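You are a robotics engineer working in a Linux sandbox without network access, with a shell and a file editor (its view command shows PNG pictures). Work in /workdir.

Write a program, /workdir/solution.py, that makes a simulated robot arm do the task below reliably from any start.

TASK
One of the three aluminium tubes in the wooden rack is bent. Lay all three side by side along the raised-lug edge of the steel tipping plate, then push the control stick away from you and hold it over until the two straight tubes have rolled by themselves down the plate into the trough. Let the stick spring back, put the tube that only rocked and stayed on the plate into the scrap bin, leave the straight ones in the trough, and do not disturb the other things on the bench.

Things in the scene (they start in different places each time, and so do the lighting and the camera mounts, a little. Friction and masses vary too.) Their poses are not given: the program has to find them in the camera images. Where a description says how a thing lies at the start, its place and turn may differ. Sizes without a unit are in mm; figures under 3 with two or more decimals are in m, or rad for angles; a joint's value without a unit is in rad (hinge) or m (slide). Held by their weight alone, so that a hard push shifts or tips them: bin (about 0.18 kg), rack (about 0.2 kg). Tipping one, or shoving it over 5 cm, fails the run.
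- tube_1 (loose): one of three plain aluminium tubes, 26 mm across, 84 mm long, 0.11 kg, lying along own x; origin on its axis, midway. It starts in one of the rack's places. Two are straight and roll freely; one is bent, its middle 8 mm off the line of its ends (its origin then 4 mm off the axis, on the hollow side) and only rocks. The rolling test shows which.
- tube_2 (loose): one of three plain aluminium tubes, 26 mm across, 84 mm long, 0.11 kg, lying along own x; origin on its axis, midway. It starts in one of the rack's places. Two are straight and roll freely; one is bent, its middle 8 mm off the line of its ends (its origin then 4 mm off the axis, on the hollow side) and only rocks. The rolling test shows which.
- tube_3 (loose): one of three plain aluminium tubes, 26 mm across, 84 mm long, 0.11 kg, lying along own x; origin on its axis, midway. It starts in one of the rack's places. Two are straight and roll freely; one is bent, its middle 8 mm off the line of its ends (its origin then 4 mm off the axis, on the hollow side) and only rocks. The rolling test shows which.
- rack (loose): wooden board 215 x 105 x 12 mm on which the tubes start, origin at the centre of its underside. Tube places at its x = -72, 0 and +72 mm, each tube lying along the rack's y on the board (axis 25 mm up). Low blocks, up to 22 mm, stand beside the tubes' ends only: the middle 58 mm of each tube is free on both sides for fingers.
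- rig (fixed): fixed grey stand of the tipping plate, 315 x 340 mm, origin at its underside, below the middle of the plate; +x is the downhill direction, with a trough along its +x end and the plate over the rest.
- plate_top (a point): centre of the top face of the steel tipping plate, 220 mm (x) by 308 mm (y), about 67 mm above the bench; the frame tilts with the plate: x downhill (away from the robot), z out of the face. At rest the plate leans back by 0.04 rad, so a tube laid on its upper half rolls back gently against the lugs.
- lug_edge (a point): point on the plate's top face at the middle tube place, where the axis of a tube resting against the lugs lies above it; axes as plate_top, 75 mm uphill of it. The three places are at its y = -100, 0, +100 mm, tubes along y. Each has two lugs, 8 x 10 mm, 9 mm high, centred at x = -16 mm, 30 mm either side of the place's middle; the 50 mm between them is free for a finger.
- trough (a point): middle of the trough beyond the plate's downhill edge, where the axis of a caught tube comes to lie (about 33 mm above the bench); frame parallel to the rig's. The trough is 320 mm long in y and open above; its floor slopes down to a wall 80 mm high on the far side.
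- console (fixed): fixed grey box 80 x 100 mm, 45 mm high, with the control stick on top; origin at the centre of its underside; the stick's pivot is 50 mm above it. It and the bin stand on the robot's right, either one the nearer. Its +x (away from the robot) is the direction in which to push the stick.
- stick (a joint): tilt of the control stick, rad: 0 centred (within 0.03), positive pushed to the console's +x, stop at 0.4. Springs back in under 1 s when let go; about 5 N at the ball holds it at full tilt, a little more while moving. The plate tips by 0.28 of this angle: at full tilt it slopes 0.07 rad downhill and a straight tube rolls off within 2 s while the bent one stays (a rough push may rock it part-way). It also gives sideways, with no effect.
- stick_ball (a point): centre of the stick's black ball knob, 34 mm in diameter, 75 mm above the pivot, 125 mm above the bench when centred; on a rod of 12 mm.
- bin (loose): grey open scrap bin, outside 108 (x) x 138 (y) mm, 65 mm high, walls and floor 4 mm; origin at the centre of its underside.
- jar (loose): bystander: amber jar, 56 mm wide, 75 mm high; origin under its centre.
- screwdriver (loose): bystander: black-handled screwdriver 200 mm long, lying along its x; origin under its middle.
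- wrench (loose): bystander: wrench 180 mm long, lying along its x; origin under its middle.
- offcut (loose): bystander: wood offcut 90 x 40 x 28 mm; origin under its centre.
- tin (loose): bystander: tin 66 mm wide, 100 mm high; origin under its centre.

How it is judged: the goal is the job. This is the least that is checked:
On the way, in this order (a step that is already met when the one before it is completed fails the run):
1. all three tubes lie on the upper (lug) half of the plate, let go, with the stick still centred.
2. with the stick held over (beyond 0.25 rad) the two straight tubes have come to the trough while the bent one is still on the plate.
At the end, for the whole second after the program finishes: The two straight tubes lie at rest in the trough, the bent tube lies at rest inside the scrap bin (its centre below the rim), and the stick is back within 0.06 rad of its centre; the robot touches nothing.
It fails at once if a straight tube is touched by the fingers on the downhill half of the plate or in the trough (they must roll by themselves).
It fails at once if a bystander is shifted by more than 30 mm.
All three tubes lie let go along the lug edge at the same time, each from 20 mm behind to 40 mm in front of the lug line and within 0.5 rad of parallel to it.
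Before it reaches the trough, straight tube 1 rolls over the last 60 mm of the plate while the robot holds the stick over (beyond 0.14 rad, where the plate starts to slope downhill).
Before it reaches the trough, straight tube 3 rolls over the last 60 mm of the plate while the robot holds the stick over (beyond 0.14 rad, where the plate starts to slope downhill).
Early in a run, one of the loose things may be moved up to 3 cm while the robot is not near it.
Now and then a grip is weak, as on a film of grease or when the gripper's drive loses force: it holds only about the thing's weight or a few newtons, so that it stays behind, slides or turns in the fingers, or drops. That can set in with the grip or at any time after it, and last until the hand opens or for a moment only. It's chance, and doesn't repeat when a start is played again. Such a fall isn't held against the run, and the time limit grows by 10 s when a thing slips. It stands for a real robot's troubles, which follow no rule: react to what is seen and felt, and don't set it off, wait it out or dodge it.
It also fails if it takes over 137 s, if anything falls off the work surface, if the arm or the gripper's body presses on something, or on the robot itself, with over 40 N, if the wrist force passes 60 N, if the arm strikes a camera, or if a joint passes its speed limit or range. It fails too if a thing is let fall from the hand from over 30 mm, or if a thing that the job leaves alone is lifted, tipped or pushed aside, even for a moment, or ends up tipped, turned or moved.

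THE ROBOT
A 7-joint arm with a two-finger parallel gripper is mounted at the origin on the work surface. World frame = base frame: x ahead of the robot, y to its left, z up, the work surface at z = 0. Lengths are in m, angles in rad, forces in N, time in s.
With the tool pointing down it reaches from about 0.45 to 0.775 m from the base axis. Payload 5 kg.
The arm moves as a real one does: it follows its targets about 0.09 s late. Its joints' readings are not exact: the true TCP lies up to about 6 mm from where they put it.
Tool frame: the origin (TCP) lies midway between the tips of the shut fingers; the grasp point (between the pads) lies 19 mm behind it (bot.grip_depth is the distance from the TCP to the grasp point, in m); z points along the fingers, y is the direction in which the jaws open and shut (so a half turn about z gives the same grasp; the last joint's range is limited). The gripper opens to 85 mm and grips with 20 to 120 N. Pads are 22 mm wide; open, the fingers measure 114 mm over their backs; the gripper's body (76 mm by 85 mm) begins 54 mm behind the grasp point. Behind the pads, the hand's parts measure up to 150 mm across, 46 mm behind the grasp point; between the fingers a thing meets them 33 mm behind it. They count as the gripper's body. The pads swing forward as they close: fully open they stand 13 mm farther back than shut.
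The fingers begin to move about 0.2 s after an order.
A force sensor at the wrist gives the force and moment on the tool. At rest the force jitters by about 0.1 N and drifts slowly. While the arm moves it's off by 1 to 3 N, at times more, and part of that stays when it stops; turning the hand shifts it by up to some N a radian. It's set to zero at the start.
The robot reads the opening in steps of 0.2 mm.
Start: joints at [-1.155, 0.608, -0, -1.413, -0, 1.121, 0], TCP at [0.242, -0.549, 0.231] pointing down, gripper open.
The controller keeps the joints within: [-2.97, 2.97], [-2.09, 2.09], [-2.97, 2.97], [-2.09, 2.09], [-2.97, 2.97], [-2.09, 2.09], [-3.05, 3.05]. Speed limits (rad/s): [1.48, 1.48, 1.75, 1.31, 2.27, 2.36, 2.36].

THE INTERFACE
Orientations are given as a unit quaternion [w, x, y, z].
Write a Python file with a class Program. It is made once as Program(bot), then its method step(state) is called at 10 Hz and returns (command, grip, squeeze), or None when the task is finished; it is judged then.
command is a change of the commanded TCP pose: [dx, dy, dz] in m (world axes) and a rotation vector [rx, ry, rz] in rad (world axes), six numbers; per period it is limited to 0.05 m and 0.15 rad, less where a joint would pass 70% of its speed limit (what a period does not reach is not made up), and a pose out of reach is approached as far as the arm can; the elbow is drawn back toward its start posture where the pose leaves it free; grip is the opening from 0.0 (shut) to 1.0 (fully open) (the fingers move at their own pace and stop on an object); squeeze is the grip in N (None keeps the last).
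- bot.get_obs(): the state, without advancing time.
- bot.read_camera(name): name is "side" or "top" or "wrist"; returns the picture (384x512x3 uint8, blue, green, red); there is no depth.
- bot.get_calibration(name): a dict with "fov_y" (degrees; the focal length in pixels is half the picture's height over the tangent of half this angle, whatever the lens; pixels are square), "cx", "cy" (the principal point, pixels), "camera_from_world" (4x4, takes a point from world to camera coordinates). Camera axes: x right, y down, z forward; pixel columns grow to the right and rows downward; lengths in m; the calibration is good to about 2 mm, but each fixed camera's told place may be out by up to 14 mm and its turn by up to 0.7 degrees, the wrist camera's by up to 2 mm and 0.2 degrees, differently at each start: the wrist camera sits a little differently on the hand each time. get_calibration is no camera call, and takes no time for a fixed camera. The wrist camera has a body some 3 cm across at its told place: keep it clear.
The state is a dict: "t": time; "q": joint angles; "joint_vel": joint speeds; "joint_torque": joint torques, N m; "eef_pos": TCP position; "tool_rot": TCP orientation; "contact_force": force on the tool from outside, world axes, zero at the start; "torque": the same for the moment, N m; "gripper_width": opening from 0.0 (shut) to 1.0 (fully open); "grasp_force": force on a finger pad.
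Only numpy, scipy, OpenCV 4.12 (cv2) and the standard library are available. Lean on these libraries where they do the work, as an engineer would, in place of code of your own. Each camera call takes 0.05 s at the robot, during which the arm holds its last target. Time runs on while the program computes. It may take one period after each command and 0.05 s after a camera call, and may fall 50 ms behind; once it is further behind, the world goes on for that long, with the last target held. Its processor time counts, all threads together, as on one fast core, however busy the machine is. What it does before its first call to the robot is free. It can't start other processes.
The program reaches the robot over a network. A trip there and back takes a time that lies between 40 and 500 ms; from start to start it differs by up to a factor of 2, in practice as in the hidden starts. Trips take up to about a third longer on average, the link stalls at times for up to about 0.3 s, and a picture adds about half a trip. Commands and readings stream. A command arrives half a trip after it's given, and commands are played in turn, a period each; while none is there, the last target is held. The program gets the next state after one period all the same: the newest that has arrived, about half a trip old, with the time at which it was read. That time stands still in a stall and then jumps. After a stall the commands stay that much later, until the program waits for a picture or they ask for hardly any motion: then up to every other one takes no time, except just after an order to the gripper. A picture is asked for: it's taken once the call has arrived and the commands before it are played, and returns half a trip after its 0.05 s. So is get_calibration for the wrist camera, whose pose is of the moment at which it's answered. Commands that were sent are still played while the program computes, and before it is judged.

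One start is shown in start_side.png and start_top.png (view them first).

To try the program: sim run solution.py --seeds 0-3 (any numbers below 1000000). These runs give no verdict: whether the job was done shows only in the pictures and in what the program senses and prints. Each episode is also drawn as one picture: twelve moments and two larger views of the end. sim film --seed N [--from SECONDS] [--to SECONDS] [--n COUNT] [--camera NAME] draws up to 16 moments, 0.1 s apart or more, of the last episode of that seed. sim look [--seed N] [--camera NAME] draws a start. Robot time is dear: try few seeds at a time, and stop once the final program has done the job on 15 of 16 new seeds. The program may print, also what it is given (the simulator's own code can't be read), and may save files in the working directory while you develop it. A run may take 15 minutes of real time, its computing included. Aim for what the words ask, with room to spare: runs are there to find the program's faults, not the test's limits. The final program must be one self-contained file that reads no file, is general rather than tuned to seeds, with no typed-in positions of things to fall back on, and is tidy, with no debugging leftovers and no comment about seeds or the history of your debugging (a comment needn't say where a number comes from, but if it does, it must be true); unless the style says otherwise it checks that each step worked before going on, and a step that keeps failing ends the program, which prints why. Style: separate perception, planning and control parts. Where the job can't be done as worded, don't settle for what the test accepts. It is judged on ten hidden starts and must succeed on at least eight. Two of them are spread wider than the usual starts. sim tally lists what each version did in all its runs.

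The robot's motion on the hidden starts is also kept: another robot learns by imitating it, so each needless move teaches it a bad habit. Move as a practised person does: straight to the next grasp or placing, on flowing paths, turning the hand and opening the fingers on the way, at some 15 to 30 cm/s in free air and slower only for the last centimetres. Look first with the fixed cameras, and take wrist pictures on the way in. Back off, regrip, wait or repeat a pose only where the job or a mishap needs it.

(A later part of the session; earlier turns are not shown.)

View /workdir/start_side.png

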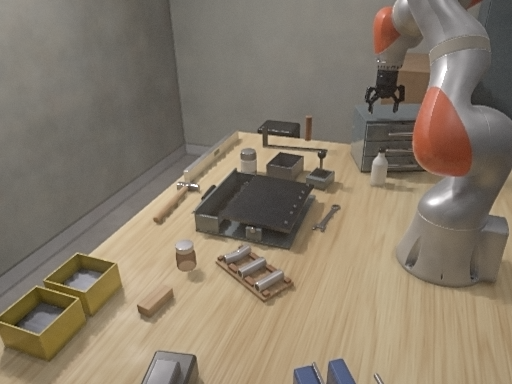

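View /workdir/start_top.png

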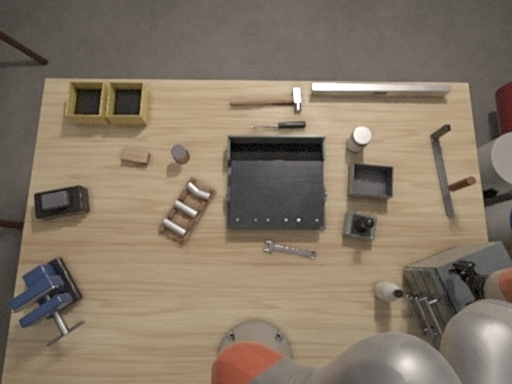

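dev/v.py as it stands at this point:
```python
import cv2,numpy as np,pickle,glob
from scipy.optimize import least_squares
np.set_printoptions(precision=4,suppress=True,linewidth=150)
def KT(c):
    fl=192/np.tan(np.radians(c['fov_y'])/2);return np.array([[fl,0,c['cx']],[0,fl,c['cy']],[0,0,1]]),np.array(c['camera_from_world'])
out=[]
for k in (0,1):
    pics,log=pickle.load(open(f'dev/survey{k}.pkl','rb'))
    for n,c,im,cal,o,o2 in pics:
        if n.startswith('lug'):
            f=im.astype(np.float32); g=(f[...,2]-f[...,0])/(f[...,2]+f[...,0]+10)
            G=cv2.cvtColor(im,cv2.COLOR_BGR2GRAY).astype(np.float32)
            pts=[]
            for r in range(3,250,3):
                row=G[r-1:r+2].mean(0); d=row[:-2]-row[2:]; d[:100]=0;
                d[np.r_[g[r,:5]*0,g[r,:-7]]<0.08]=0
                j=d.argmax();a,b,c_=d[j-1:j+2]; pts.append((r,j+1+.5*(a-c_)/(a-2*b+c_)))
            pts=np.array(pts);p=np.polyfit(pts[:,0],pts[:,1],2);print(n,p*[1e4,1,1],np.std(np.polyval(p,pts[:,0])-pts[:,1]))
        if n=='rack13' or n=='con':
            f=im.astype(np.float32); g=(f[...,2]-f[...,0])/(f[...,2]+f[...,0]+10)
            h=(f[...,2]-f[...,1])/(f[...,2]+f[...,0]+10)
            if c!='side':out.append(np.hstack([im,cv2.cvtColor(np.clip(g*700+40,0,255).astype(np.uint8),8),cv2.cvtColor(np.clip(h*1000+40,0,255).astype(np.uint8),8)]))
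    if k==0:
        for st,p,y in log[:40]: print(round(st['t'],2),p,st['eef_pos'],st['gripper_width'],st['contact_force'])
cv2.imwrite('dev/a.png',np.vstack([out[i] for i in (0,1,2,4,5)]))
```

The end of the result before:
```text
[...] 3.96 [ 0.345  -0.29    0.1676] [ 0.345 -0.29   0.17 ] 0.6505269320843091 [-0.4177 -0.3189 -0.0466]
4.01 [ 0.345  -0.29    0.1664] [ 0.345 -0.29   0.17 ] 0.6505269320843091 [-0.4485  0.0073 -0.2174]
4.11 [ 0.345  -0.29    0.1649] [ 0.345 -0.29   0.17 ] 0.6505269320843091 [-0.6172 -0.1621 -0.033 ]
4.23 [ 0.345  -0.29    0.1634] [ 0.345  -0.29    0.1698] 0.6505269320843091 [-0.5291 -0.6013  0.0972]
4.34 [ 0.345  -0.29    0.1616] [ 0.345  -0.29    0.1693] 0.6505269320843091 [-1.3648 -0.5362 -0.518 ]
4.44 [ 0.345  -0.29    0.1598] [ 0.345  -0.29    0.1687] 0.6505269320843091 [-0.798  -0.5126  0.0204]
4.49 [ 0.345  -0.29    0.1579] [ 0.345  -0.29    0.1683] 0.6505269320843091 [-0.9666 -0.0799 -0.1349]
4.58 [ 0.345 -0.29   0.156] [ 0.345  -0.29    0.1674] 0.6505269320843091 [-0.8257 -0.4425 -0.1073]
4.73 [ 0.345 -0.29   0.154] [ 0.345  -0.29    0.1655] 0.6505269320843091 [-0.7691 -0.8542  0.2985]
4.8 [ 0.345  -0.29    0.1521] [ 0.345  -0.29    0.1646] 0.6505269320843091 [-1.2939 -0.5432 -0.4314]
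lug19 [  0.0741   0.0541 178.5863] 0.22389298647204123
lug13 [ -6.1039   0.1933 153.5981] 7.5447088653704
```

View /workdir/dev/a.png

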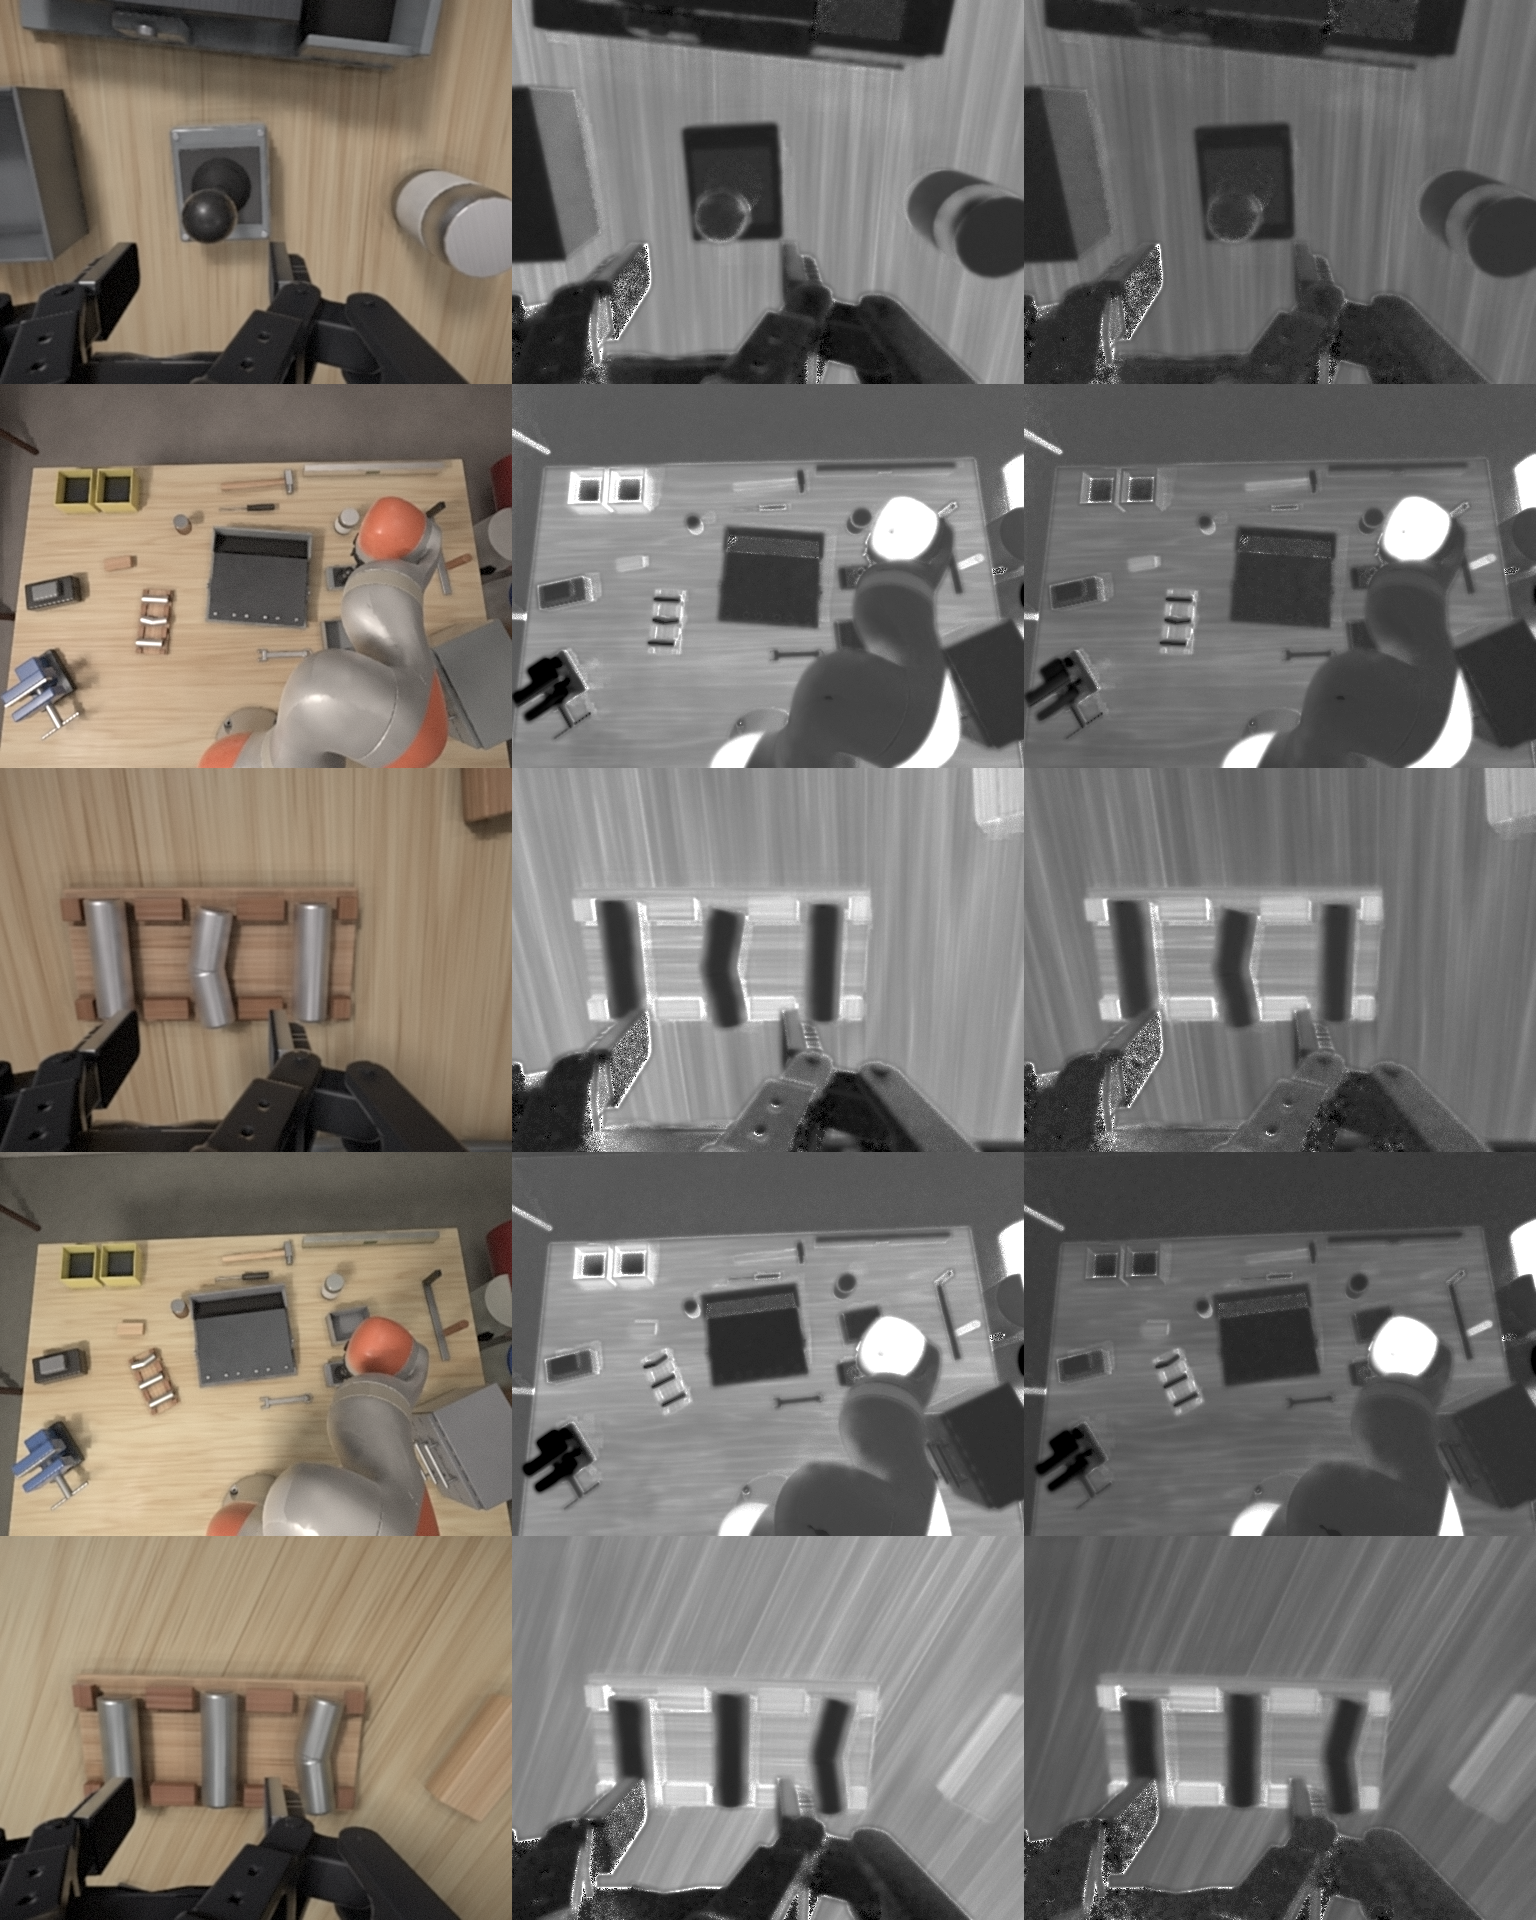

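```bash
cd /workdir; cat > solution.py <<'E'
"""Roll-test three tubes on the tipping plate and scrap the bent one.

Perception fits outlines of known size to the pictures, planning turns what was found into
hand poses and smooth paths, and control plays those paths and checks every step.
A pose is an array (x, y, z, yaw) in the robot's base frame; lengths are in m.
"""
import itertools
from typing import NamedTuple

import cv2
import numpy as np
from scipy.optimize import minimize
from scipy.spatial.transform import Rotation

# Things on the bench
TUBE_RADIUS, TUBE_LENGTH, TUBE_BEND = 0.013, 0.084, 0.008
RACK_PLACES, RACK_AXIS_Z = (-0.072, 0.0, 0.072), 0.025
PLATE_SIZE, PLATE_Z, PLATE_LEAN = (0.220, 0.308), 0.067, 0.04
PLATE_PLACES, LUG_LINE = (-0.100, 0.0, 0.100), -0.075
LUG_SIZE = (0.008, 0.010, 0.009)
LUGS = np.array([(LUG_LINE - 0.016, y + side) for y in PLATE_PLACES for side in (-0.03, 0.03)])
RIG_X, RIG_HALF_WIDTH, RIG_WALL_Z = (-0.117, 0.198), 0.170, 0.080
TROUGH_X, TROUGH_Z = 0.175, 0.033
CONSOLE_SIZE = (0.080, 0.100, 0.045)
PIVOT_Z, STICK_LENGTH, BALL_RADIUS = 0.050, 0.075, 0.017
BIN_SIZE, BIN_WALL = (0.108, 0.138, 0.065), 0.004

# The robot
PERIOD = 0.1
FULL_OPENING, PAD_WIDTH, FINGER_THICKNESS = 0.085, 0.022, 0.0145
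SHOULDER_Z, UPPER_ARM, HAND_LENGTH = 0.36, 0.42, 0.30
REACH = (0.33, 0.79)


class StepFailed(Exception):
    """A step did not work; trying again may help."""


class GiveUp(Exception):
    """The job cannot be finished."""


def turn(yaw):
    return np.array([[np.cos(yaw), -np.sin(yaw)], [np.sin(yaw), np.cos(yaw)]])


def offset(pose, x=0.0, y=0.0, z=0.0, yaw=0.0):
    """The pose moved along its own axes."""
    return pose + np.r_[turn(pose[3]) @ (x, y), z, yaw]


def at_height(pose, z):
    return np.array([pose[0], pose[1], z, pose[3]])


def local(pose, point):
    """The x and y of a world point in the pose's frame."""
    return (point[:2] - pose[:2]) @ turn(pose[3])


def fold(angle):
    """The angle of a line, brought within a quarter turn of zero."""
    return (angle + np.pi / 2) % np.pi - np.pi / 2


def distance(a, b):
    return np.linalg.norm(a[:2] - b[:2])


def tool_frame(state):
    frame = np.eye(4)
    frame[:3, :3] = Rotation.from_quat(state["tool_rot"], scalar_first=True).as_matrix()
    frame[:3, 3] = state["eef_pos"]
    return frame


# ------------------------------------------------------------------------------ Perception

class View:
    """A picture with its projection. Per pixel: greyness (against wood), log brightness,
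    and whether the robot leaves it in sight."""

    def __init__(self, image, lens, camera_from_world):
        self.focal = image.shape[0] / 2 / np.tan(np.radians(lens["fov_y"]) / 2)
        intrinsic = np.array([[self.focal, 0, lens["cx"]], [0, self.focal, lens["cy"]], [0, 0, 1]])
        self.projection = intrinsic @ camera_from_world[:3]
        self.eye = np.linalg.inv(camera_from_world)[:3, 3]
        blue, green, red = cv2.split(cv2.GaussianBlur(image.astype(np.float32), (0, 0), 0.6))
        grey = 1 - np.clip((red - blue) / (red + blue + 20), -0.02, 0.26) / 0.2
        light = np.log((blue + green + red) / 3 + 20)
        self.features = cv2.merge([grey, light, np.ones_like(grey)])

    def project(self, points):
        """Pixels and depths of world points."""
        uvw = np.asarray(points) @ self.projection[:, :3].T + self.projection[:, 3]
        return uvw[..., :2] / uvw[..., 2:], uvw[..., 2]

    def sample(self, pixels):
        """Features at a 2-D array of pixels; all zero where nothing is seen."""
        return cv2.remap(self.features, np.asarray(pixels, np.float32), None, cv2.INTER_LINEAR)

    def sees(self, pose):
        return self.sample(self.project([[pose[:3]]])[0])[0, 0, 2] > 0.99

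    def hide_hand(self, state, holding):
        """Blank the gripper, and the tube it holds, in a wrist picture."""
        gap, frame = state["gripper_width"] * FULL_OPENING / 2, tool_frame(state)
        boxes = [((-0.039, 0.039), (-0.044, 0.044), (-0.11, -0.072))]
        for side in (-1, 1):
            boxes.append(((-0.013, 0.013), side * (gap + np.array([-0.002, 0.016])), (-0.05, 0.0)))
            boxes.append(((-0.021, 0.021), side * (gap + np.array([-0.008, 0.035])), (-0.09, -0.04)))
        if holding:
            boxes.append(((-0.047, 0.047), (-0.02, 0.02), (-0.012, 0.0)))
        for box in boxes:
            corners = np.array(list(itertools.product(*box))) @ frame[:3, :3].T + frame[:3, 3]
            hull = cv2.convexHull(np.rint(self.project(corners)[0]).astype(np.int32))
            cv2.fillConvexPoly(self.features, hull, (0, 0, 0))

    def hide_arm(self, state):
        """Blank the arm in a fixed camera's picture."""
        swing, pitch = state["q"][:2]
        frame = tool_frame(state)
        shoulder = np.array([0, 0, SHOULDER_Z])
        elbow = shoulder + UPPER_ARM * np.r_[np.sin(pitch) * turn(swing)[:, 0], np.cos(pitch)]
        tip = frame[:3, 3]
        wrist = tip - HAND_LENGTH * frame[:3, 2]
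        for a, b, radius in ((shoulder, elbow, 0.085), (elbow, wrist, 0.075), (wrist, tip, 0.055)):
            pixels, depths = self.project(np.linspace(a, b, 12))
            for pixel, depth in zip(np.rint(pixels).astype(int).tolist(), depths):
                cv2.circle(self.features, pixel, int(self.focal * radius / depth), (0, 0, 0), -1)


def edge(start, end, outward, gaps, count):
    """Pairs of probe points (inside, outside) that straddle a straight edge."""
    along = np.linspace(start, end, 2 * count + 1)[1::2]
    across = np.outer(gaps, outward)[:, None]
    return np.stack([(along - across).reshape(-1, 3), (along + across).reshape(-1, 3)])


def rectangle(size, z, gaps, count, centre=(0.0, 0.0)):
    """The four edges of a level rectangle."""
    middle, half = np.r_[centre, z], np.diag(np.r_[size[:2], 0] / 2)
    return [edge(middle + side * half[axis] - half[1 - axis], middle + side * half[axis] + half[1 - axis],
                 side * np.eye(3)[axis], gaps, count) for axis in (0, 1) for side in (-1, 1)]


class Outline:
    """A thing's edges, and a function that rates the inside-to-outside steps across them.

    `rate(grey, light, inside)` gets one row per pose and one column per edge: the steps in
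    greyness and in brightness, and the features just inside. It returns up to 1 per pose.
    """

    def __init__(self, edges, rate):
        self.rate = rate
        pairs = np.concatenate(edges, axis=1)
        self.points = np.c_[pairs.reshape(-1, 3), np.ones(2 * pairs.shape[1])].astype(np.float32)
        owner = np.repeat(np.arange(len(edges)), [e.shape[1] for e in edges])
        member = owner[:, None] == np.arange(len(edges))
        self.average = (member / member.sum(axis=0)).astype(np.float32)

    def score(self, view, poses):
        frames = np.tile(np.eye(4), (len(poses), 1, 1))
        frames[:, :2, :2] = turn(poses[:, 3]).transpose(2, 0, 1)
        frames[:, :3, 3] = poses[:, :3]
        uvw = (view.projection @ frames).astype(np.float32) @ self.points.T
        values = view.sample(cv2.merge([uvw[:, 0] / uvw[:, 2], uvw[:, 1] / uvw[:, 2]]))
        inside, outside = np.split(values.transpose(2, 0, 1), 2, axis=2)
        seen = (inside[2] > 0.99) & (outside[2] > 0.99)
        share = seen.astype(np.float32) @ self.average
        steps = ((inside[:2] - outside[:2]) * seen) @ self.average / np.maximum(share, 0.4)
        within = (inside[:2] * seen) @ self.average / np.maximum(share, 1e-3)
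        return self.rate(steps[0], steps[1], within)

    def scores(self, view, poses):
        batches = np.array_split(poses, len(poses) // 2000 + 1)
        return np.concatenate([self.score(view, batch) for batch in batches])

    def search(self, view, poses):
        """The best of many poses."""
        return poses[np.argmax(self.scores(view, poses))]

    def refine(self, view, pose, steps):
        """Polish the pose's parts whose step is not zero; returns the pose and its score."""
        basis = np.diag(steps)[np.nonzero(steps)]
        size = len(basis)
        best = minimize(lambda u: -self.score(view, (pose + u @ basis)[None])[0], np.zeros(size),
                        method="Nelder-Mead",
                        options=dict(initial_simplex=np.eye(size + 1, size) - 0.25, xatol=0.08,
                                     fatol=1.0, maxfev=50 * size))
        return pose + best.x @ basis, -best.fun


def ladder(reach, step):
    return step * np.arange(-round(reach / step), round(reach / step) + 1)


def spots(centre, reach, step):
    """A grid of (x, y, z) points around a pose, along its axes."""
    reach = np.broadcast_to(reach, 2)
    xy = np.stack(np.meshgrid(ladder(reach[0], step), ladder(reach[1], step)), -1).reshape(-1, 2)
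    return np.c_[xy @ turn(centre[3]).T + centre[:2], np.full(len(xy), centre[2])]


def poses_at(points, yaws):
    return np.c_[np.repeat(points, len(yaws), axis=0), np.tile(yaws, len(points))]


def poses_near(pose, reach, step, yaw_reach, yaw_step):
    return poses_at(spots(pose, reach, step), pose[3] + ladder(yaw_reach, yaw_step))


def grey_ones(view, points, lift=0.0):
    """The points at which the picture shows something grey."""
    pixels = view.project(points + (0, 0, lift))[0]
    grey = np.concatenate([view.sample(part[None])[0, :, 0]
                           for part in np.array_split(pixels, len(pixels) // 30000 + 1)])
    return points[grey > 0.45]


def rate_grey(grey, light, inside):
    return np.tanh(1.5 * grey).mean(axis=1)


def rig_outline():
    (back, front), half, gaps = RIG_X, RIG_HALF_WIDTH, (0.006, 0.014)
    edges = [edge((back, -half, 0), (back, half, 0), (-1, 0, 0), gaps, 4),
             edge((front, -half, RIG_WALL_Z), (front, half, RIG_WALL_Z), (1, 0, 0), gaps, 4)]
    edges += [edge((back, s * half, 0), (front, s * half, RIG_WALL_Z), (0, s, 0), gaps, 4) for s in (-1, 1)]
    return Outline(edges, rate_grey)


def plate_outline(gaps):
    """The lugs' tops and the plate's two long edges, about the centre of the resting plate."""
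    lugs = [np.concatenate(rectangle(LUG_SIZE, LUG_SIZE[2], gaps, 1, lug), axis=1) for lug in LUGS]
    lean = Rotation.from_euler("y", -PLATE_LEAN).as_matrix()

    def rate(grey, light, inside):
        back = np.tanh(np.maximum(grey[:, 0], np.abs(light[:, 0])))
        return (back + np.tanh(2 * np.abs(light[:, 1])) + np.tanh(2 * light[:, 2:]).sum(axis=1)) / 8

    return Outline([e @ lean.T for e in rectangle(PLATE_SIZE, 0.0, gaps, 8)[:2] + lugs], rate)


def console_outline(gaps):
    """The console's top, grey against the bench, with the dark boot of the stick in its middle."""
    top = CONSOLE_SIZE[2]
    panel = rectangle(np.array(CONSOLE_SIZE) * 0.72, top, (0.007,), 3)

    def rate(grey, light, inside):
        return (np.tanh(1.5 * grey[:, :4]).sum(axis=1) + np.tanh(-3 * light[:, 4:]).sum(axis=1) / 2) / 6

    return Outline(rectangle(CONSOLE_SIZE, top, gaps, 6) + panel, rate)


def bin_outline(gaps):
    return Outline(rectangle(BIN_SIZE, BIN_SIZE[2], gaps, 6), rate_grey)


def tube_edges(bend, gaps, count, slant=(0.0, 0.0), x=0.0):
    """Both sides of both halves, then the ends, of a tube along y with its middle at x.
    `slant` is the tangent of the angle at which each end is seen."""
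    ends = [np.array([x - bend, s * TUBE_LENGTH / 2, 0]) for s in (-1, 1)]
    middle, across = np.array([x, 0, 0]), np.array([TUBE_RADIUS, 0, 0])
    edges = [edge(middle + s * across, end + s * across, (s, 0, 0), gaps, count) for end in ends for s in (-1, 1)]
    for s, end, tangent in zip((-1, 1), ends, slant):
        rim = end + (0, s * 0.9 * TUBE_RADIUS * tangent, 0)
        edges.append(edge(rim - 0.6 * across, rim + 0.6 * across, (0, s, 0), gaps, 2))
    return edges


def rate_tube(grey, light, inside):
    """A grey bar that is greyer (on wood) or brighter (on steel) than what is around it."""
    contrast = np.tanh(np.maximum(1.3 * grey, 2.5 * light))
    sides, ends = contrast[:, :4], contrast[:, 4:]
    metal = np.clip(inside[0, :, :4].mean(axis=1) / 0.45, 0, 1)
    return metal * (0.4 * sides.mean(axis=1) + 0.3 * sides.min(axis=1) + 0.3 * ends.mean(axis=1))


def rack_outline():
    return Outline([e for x in RACK_PLACES for e in tube_edges(0.0, (0.008,), 2, x=x)], rate_grey)


class Tube(NamedTuple):
    pose: np.ndarray        # on the axis, midway; the tube lies along the pose's y
    score: float


class Layout(NamedTuple):
    plate: np.ndarray
    rack: np.ndarray
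    console: np.ndarray
    bin: np.ndarray


def checked(name, fit, least):
    pose, score = fit
    if score < least:
        raise StepFailed(f"the {name} was not recognised (score {score:.2f})")
    return pose


def workspace(z, step):
    """Grid points in front of the robot that the hand can reach."""
    points = spots(np.array([REACH[1] / 2, 0, z, 0]), (REACH[1] / 2, REACH[1]), step)
    radius = np.hypot(points[:, 0], points[:, 1])
    return points[(radius > REACH[0]) & (radius < REACH[1])]


def over_rig(plate, points, margin=0.0):
    x, y = ((points[..., :2] - plate[:2]) @ turn(plate[3])).T
    return (x > RIG_X[0] - margin) & (x < RIG_X[1] + margin) & (np.abs(y) < RIG_HALF_WIDTH + margin)


def find_layout(view):
    """Find the plate, the rack, the console and the bin in the top picture."""
    def find(name, outline, points, yaws, least):
        if not len(points):
            raise StepFailed(f"no sign of the {name}")
        pose = outline.search(view, poses_at(points, yaws))
        return checked(name, outline.refine(view, pose, (0.005, 0.005, 0, 0.08)), least)

    rig = find("rig", rig_outline(), grey_ones(view, workspace(0.0, 0.016), PLATE_Z), ladder(0.6, 0.1), 0.5)
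    plate = find_plate(view, at_height(rig, PLATE_Z), 0.012, (0.003, 0.006), free_height=False)

    def beside_rig(z, lift):
        points = grey_ones(view, workspace(z, 0.008), lift)
        return points[~over_rig(plate, points, 0.03)]

    rack = find("rack", rack_outline(), beside_rig(RACK_AXIS_Z, 0.0), ladder(1.5, 0.12), 0.4)
    right = beside_rig(0.0, CONSOLE_SIZE[2])
    right = right[right[:, 1] < 0]
    console = find("console", console_outline((0.007,)), right, ladder(0.6, 0.15), 0.4)
    right = right[np.linalg.norm(right[:, :2] - console[:2], axis=1) > 0.08]
    scrap_bin = find("bin", bin_outline((0.007,)), right, ladder(0.75, 0.15), 0.4)
    return Layout(plate, rack, console, scrap_bin)


def find_plate(view, guess, reach, gaps, free_height):
    pose = plate_outline((0.005,)).search(view, poses_near(guess, reach, 0.004, 0.05, 0.025))
    steps = (0.003, 0.003, 0.004 * free_height, 0.015)
    pose = plate_outline((0.002, 0.004)).refine(view, pose, steps)[0]
    return checked("plate", plate_outline(gaps).refine(view, pose, np.array(steps) / 2), 0.15)


def find_box(view, name, outline, guess, reach):
    """Locate the console or the bin in a wrist picture."""
    pose = outline((0.005,)).search(view, poses_near(guess, reach, 0.005, 0.3, 0.1))
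    return checked(name, outline((0.0015, 0.003)).refine(view, pose, (0.003, 0.003, 0, 0.05)), 0.3)


def fit_tube(view, guess):
    """The best fit of a straight or bent tube close to a guess."""
    pixel = np.linalg.norm(view.eye - guess[:3]) / view.focal
    slant = np.abs(local(guess, view.eye)[1] + np.array([1, -1]) * TUBE_LENGTH / 2) / (view.eye[2] - guess[2])
    gaps = (max(0.0025, pixel), 0.006)
    fits = []
    for bend in (0.0, -TUBE_BEND, TUBE_BEND):
        outline = Outline(tube_edges(bend, gaps, 4, slant), rate_tube)
        poses = poses_near(offset(guess, x=bend / 2), (0.004, 0.008), 0.002, 0.14, 0.07)
        scores = outline.scores(view, poses)
        fits.append((scores.max(), outline, poses[scores.argmax()]))
    _, outline, pose = max(fits, key=lambda fit: fit[0])
    return Tube(*outline.refine(view, pose, (0.0015, 0.002, 0, 0.04)))


def find_tubes(view, points, yaws, most=3, least=0.4):
    """Tubes whose middles lie at any of the points, the clearest first."""
    poses = poses_at(grey_ones(view, points), yaws)
    if not len(poses):
        return []
    scores = Outline(tube_edges(0.0, (0.007,), 2), rate_tube).scores(view, poses)
    tubes = []
    while len(tubes) < most and scores.max() > 0.75 * least:
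        guess = poses[scores.argmax()]
        tube = fit_tube(view, guess)
        x, y = np.abs((poses[:, :2] - guess[:2]) @ turn(guess[3])).T
        scores[(x < 1.7 * TUBE_RADIUS) & (y < 0.85 * TUBE_LENGTH)] = 0
        if tube.score > least:
            tubes.append(tube)
    return tubes


def on_plate(plate, x, y, z):
    """A pose at (x, y) on the resting plate, z above its face."""
    return offset(plate, x, y, z + PLATE_LEAN * x)


def tubes_on_plate(view, plate, yaw_reach=0.3):
    points = spots(plate, np.array(PLATE_SIZE) / 2 - (0.005, 0.02), 0.006)
    points[:, 2] += TUBE_RADIUS + PLATE_LEAN * ((points[:, :2] - plate[:2]) @ turn(plate[3]))[:, 0]
    return find_tubes(view, points, plate[3] + ladder(yaw_reach, 0.15))


def tubes_in_trough(view, plate):
    middle = offset(plate, x=TROUGH_X, z=TROUGH_Z - PLATE_Z)
    return find_tubes(view, spots(middle, (0.02, 0.125), 0.005), plate[3] + ladder(0.15, 0.15))


class Cameras:
    """Takes pictures while the arm stands still."""

    def __init__(self, bot):
        self.bot = bot
        self.top_lens = bot.get_calibration("top")
        self.wrist_lens = bot.get_calibration("wrist")
        self.wrist_from_tool = np.array(self.wrist_lens["camera_from_world"]) @ tool_frame(bot.get_obs())
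        self.top_from_world = np.array(self.top_lens["camera_from_world"])

    def top(self):
        view = View(self.bot.read_camera("top"), self.top_lens, self.top_from_world)
        view.hide_arm(self.bot.get_obs())
        return view

    def wrist(self, holding=False):
        image, state = self.bot.read_camera("wrist"), self.bot.get_obs()
        view = View(image, self.wrist_lens, self.wrist_from_tool @ np.linalg.inv(tool_frame(state)))
        view.hide_hand(state, holding)
        return view
E
cat > dev/t1.py <<'E'
import sys,time,pickle,glob; sys.path.insert(0,'.')
from solution import *
np.set_printoptions(precision=4,suppress=True,linewidth=150)
import solution
_c=solution.checked
def ck(n,f,l):
    print(f'{n} {f[1]:.2f}',end=' | ');return _c(n,f,l)
solution.checked=ck
def draw(im,view,outline,pose,S,col=(0,0,255)):
    p=outline.points[:,:3].reshape(2,-1,3).mean(0)
    w=np.c_[p[:,:2]@turn(pose[3]).T,p[:,2]]+pose[:3]
    for u in view.project(w)[0]: cv2.circle(im,tuple(np.rint(((u+.5)*S-.5)*16).astype(int).tolist()),20,col,-1,cv2.LINE_AA,4)
def up(im,S): return cv2.resize(im,None,fx=S,fy=S,interpolation=cv2.INTER_CUBIC)
def mont(im,n,f):
    im=im+[im[0]*0]*(-len(im)%n); cv2.imwrite(f,np.vstack([np.hstack(im[i:i+n]) for i in range(0,len(im),n)]))
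if __name__=='__main__':
  out=[]
  for k,f in enumerate(sorted(glob.glob('dev/probe_*.pkl'))):
    d=pickle.load(open(f,'rb'));im,c=d['top']
    t=time.process_time();v=View(im,c,np.array(c['camera_from_world']));v.hide_arm(d['st']);L=find_layout(v);print(time.process_time()-t,L)
    o=im.copy();o[v.features[...,2]<1]//=2;o=up(o[100:300,90:410],2.4)
    v.projection=np.array([[1,0,-90],[0,1,-100],[0,0,1]])@v.projection
    draw(o,v,rig_outline(),at_height(L.plate,0),2.4,(0,255,0))
    for ol,p in zip((plate_outline((.002,)),rack_outline(),console_outline((.002,)),bin_outline((.002,))),L):draw(o,v,ol,p,2.4)
    out.append(cv2.resize(o,(768,576)))
    pics,log=pickle.load(open(f'dev/survey{k}.pkl','rb'))
    for n,c,im,cal,st,o2 in pics:
        if c!='wrist' or n in('bin0','rack8c','rack8'):continue
        t=time.process_time();v=View(im,cal,np.array(cal['camera_from_world']));v.hide_hand(st,False)
        o=im.copy();o[v.features[...,2]<1,1]=120;o=up(o,1.5)
        if n[:3]=='lug': p=find_plate(v,L.plate,.035,(.001,),True);draw(o,v,plate_outline((.001,)),p,1.5)
        if n=='con': p=find_box(v,n,console_outline,L.console,.035);draw(o,v,console_outline((.001,)),p,1.5)
        if n=='bin': p=find_box(v,n,bin_outline,L.bin,.05);draw(o,v,bin_outline((.001,)),p,1.5)
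        if n[:4]=='rack':
            p=find_tubes(v,spots(L.rack,(.13,.05),.006),L.rack[3]+ladder(.3,.15))
            for q in p: draw(o,v,Outline(tube_edges(0,(.001,),4),None),q.pose,1.5)
        print(n,p,time.process_time()-t);out.append(o)
  mont(out[:6],2,'dev/a.png');mont(out[6:],2,'dev/b.png')
E
OMP_NUM_THREADS=1 python3 dev/t1.py
```

View /workdir/dev/a.png

View /workdir/dev/b.png

```text
rig 0.65 | plate 0.69 | rack 0.76 | console 0.65 | bin 0.56 | 0.181241029 Layout(plate=array([ 0.5037, -0.0242,  0.067 , -0.1041]), rack=array([ 0.4127,  0.3277,  0.025 , -0.0958]), console=array([ 0.5383, -0.3103,  0.    ,  0.0543]), bin=array([ 0.3399, -0.2822,  0.    ,  0.0442]))
bin 0.57 | bin [ 0.3348 -0.3046  0.      0.0621] 0.019458327000000053
con 0.56 | con [ 0.5296 -0.3122  0.      0.028 ] 0.011412434000000027
plate 0.44 | lug19 [ 0.4932 -0.028   0.0683 -0.1019] 0.020338277000000016
plate 0.31 | lug13 [ 0.4937 -0.0284  0.0692 -0.1077] 0.023607349000000055
rack13 [Tube(pose=array([ 0.3277,  0.328 ,  0.025 , -0.0733]), score=np.float64(0.6781136393547058)), Tube(pose=array([ 0.3964,  0.3133,  0.025 , -0.0361]), score=np.float64(0.6465492248535156)), Tube(pose=array([ 0.4749,  0.3143,  0.025 , -0.0667]), score=np.float64(0.5798273682594299))] 0.023015108000000062
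rig 0.68 | plate 0.61 | rack 0.76 | console 0.72 | bin 0.53 | 0.16733857100000005 Layout(plate=array([0.5287, 0.0465, 0.067 , 0.0886]), rack=array([0.4278, 0.3635, 0.025 , 0.4566]), console=array([ 0.4261, -0.2738,  0.    ,  0.1076]), bin=array([ 0.562 , -0.3053,  0.    ,  0.1168]))
bin 0.46 | bin [ 0.597  -0.3427  0.      0.1455] 0.01508349600000003
con 0.56 | con [ 0.4321 -0.2943  0.      0.089 ] 0.011697154000000043
plate 0.41 | lug19 [0.5362 0.0254 0.0689 0.0796] 0.020422478999999938
plate 0.38 | lug13 [0.537  0.0259 0.0687 0.0837] 0.02397127100000007
rack13 [Tube(pose=array([0.4355, 0.3458, 0.025 , 0.4404]), score=np.float64(0.5654414296150208)), Tube(pose=array([0.3735, 0.3067, 0.025 , 0.4478]), score=np.float64(0.551244854927063)), Tube(pose=array([0.5025, 0.3694, 0.025 , 0.2999]), score=np.float64(0.45619603991508484))] 0.02457977900000008
```

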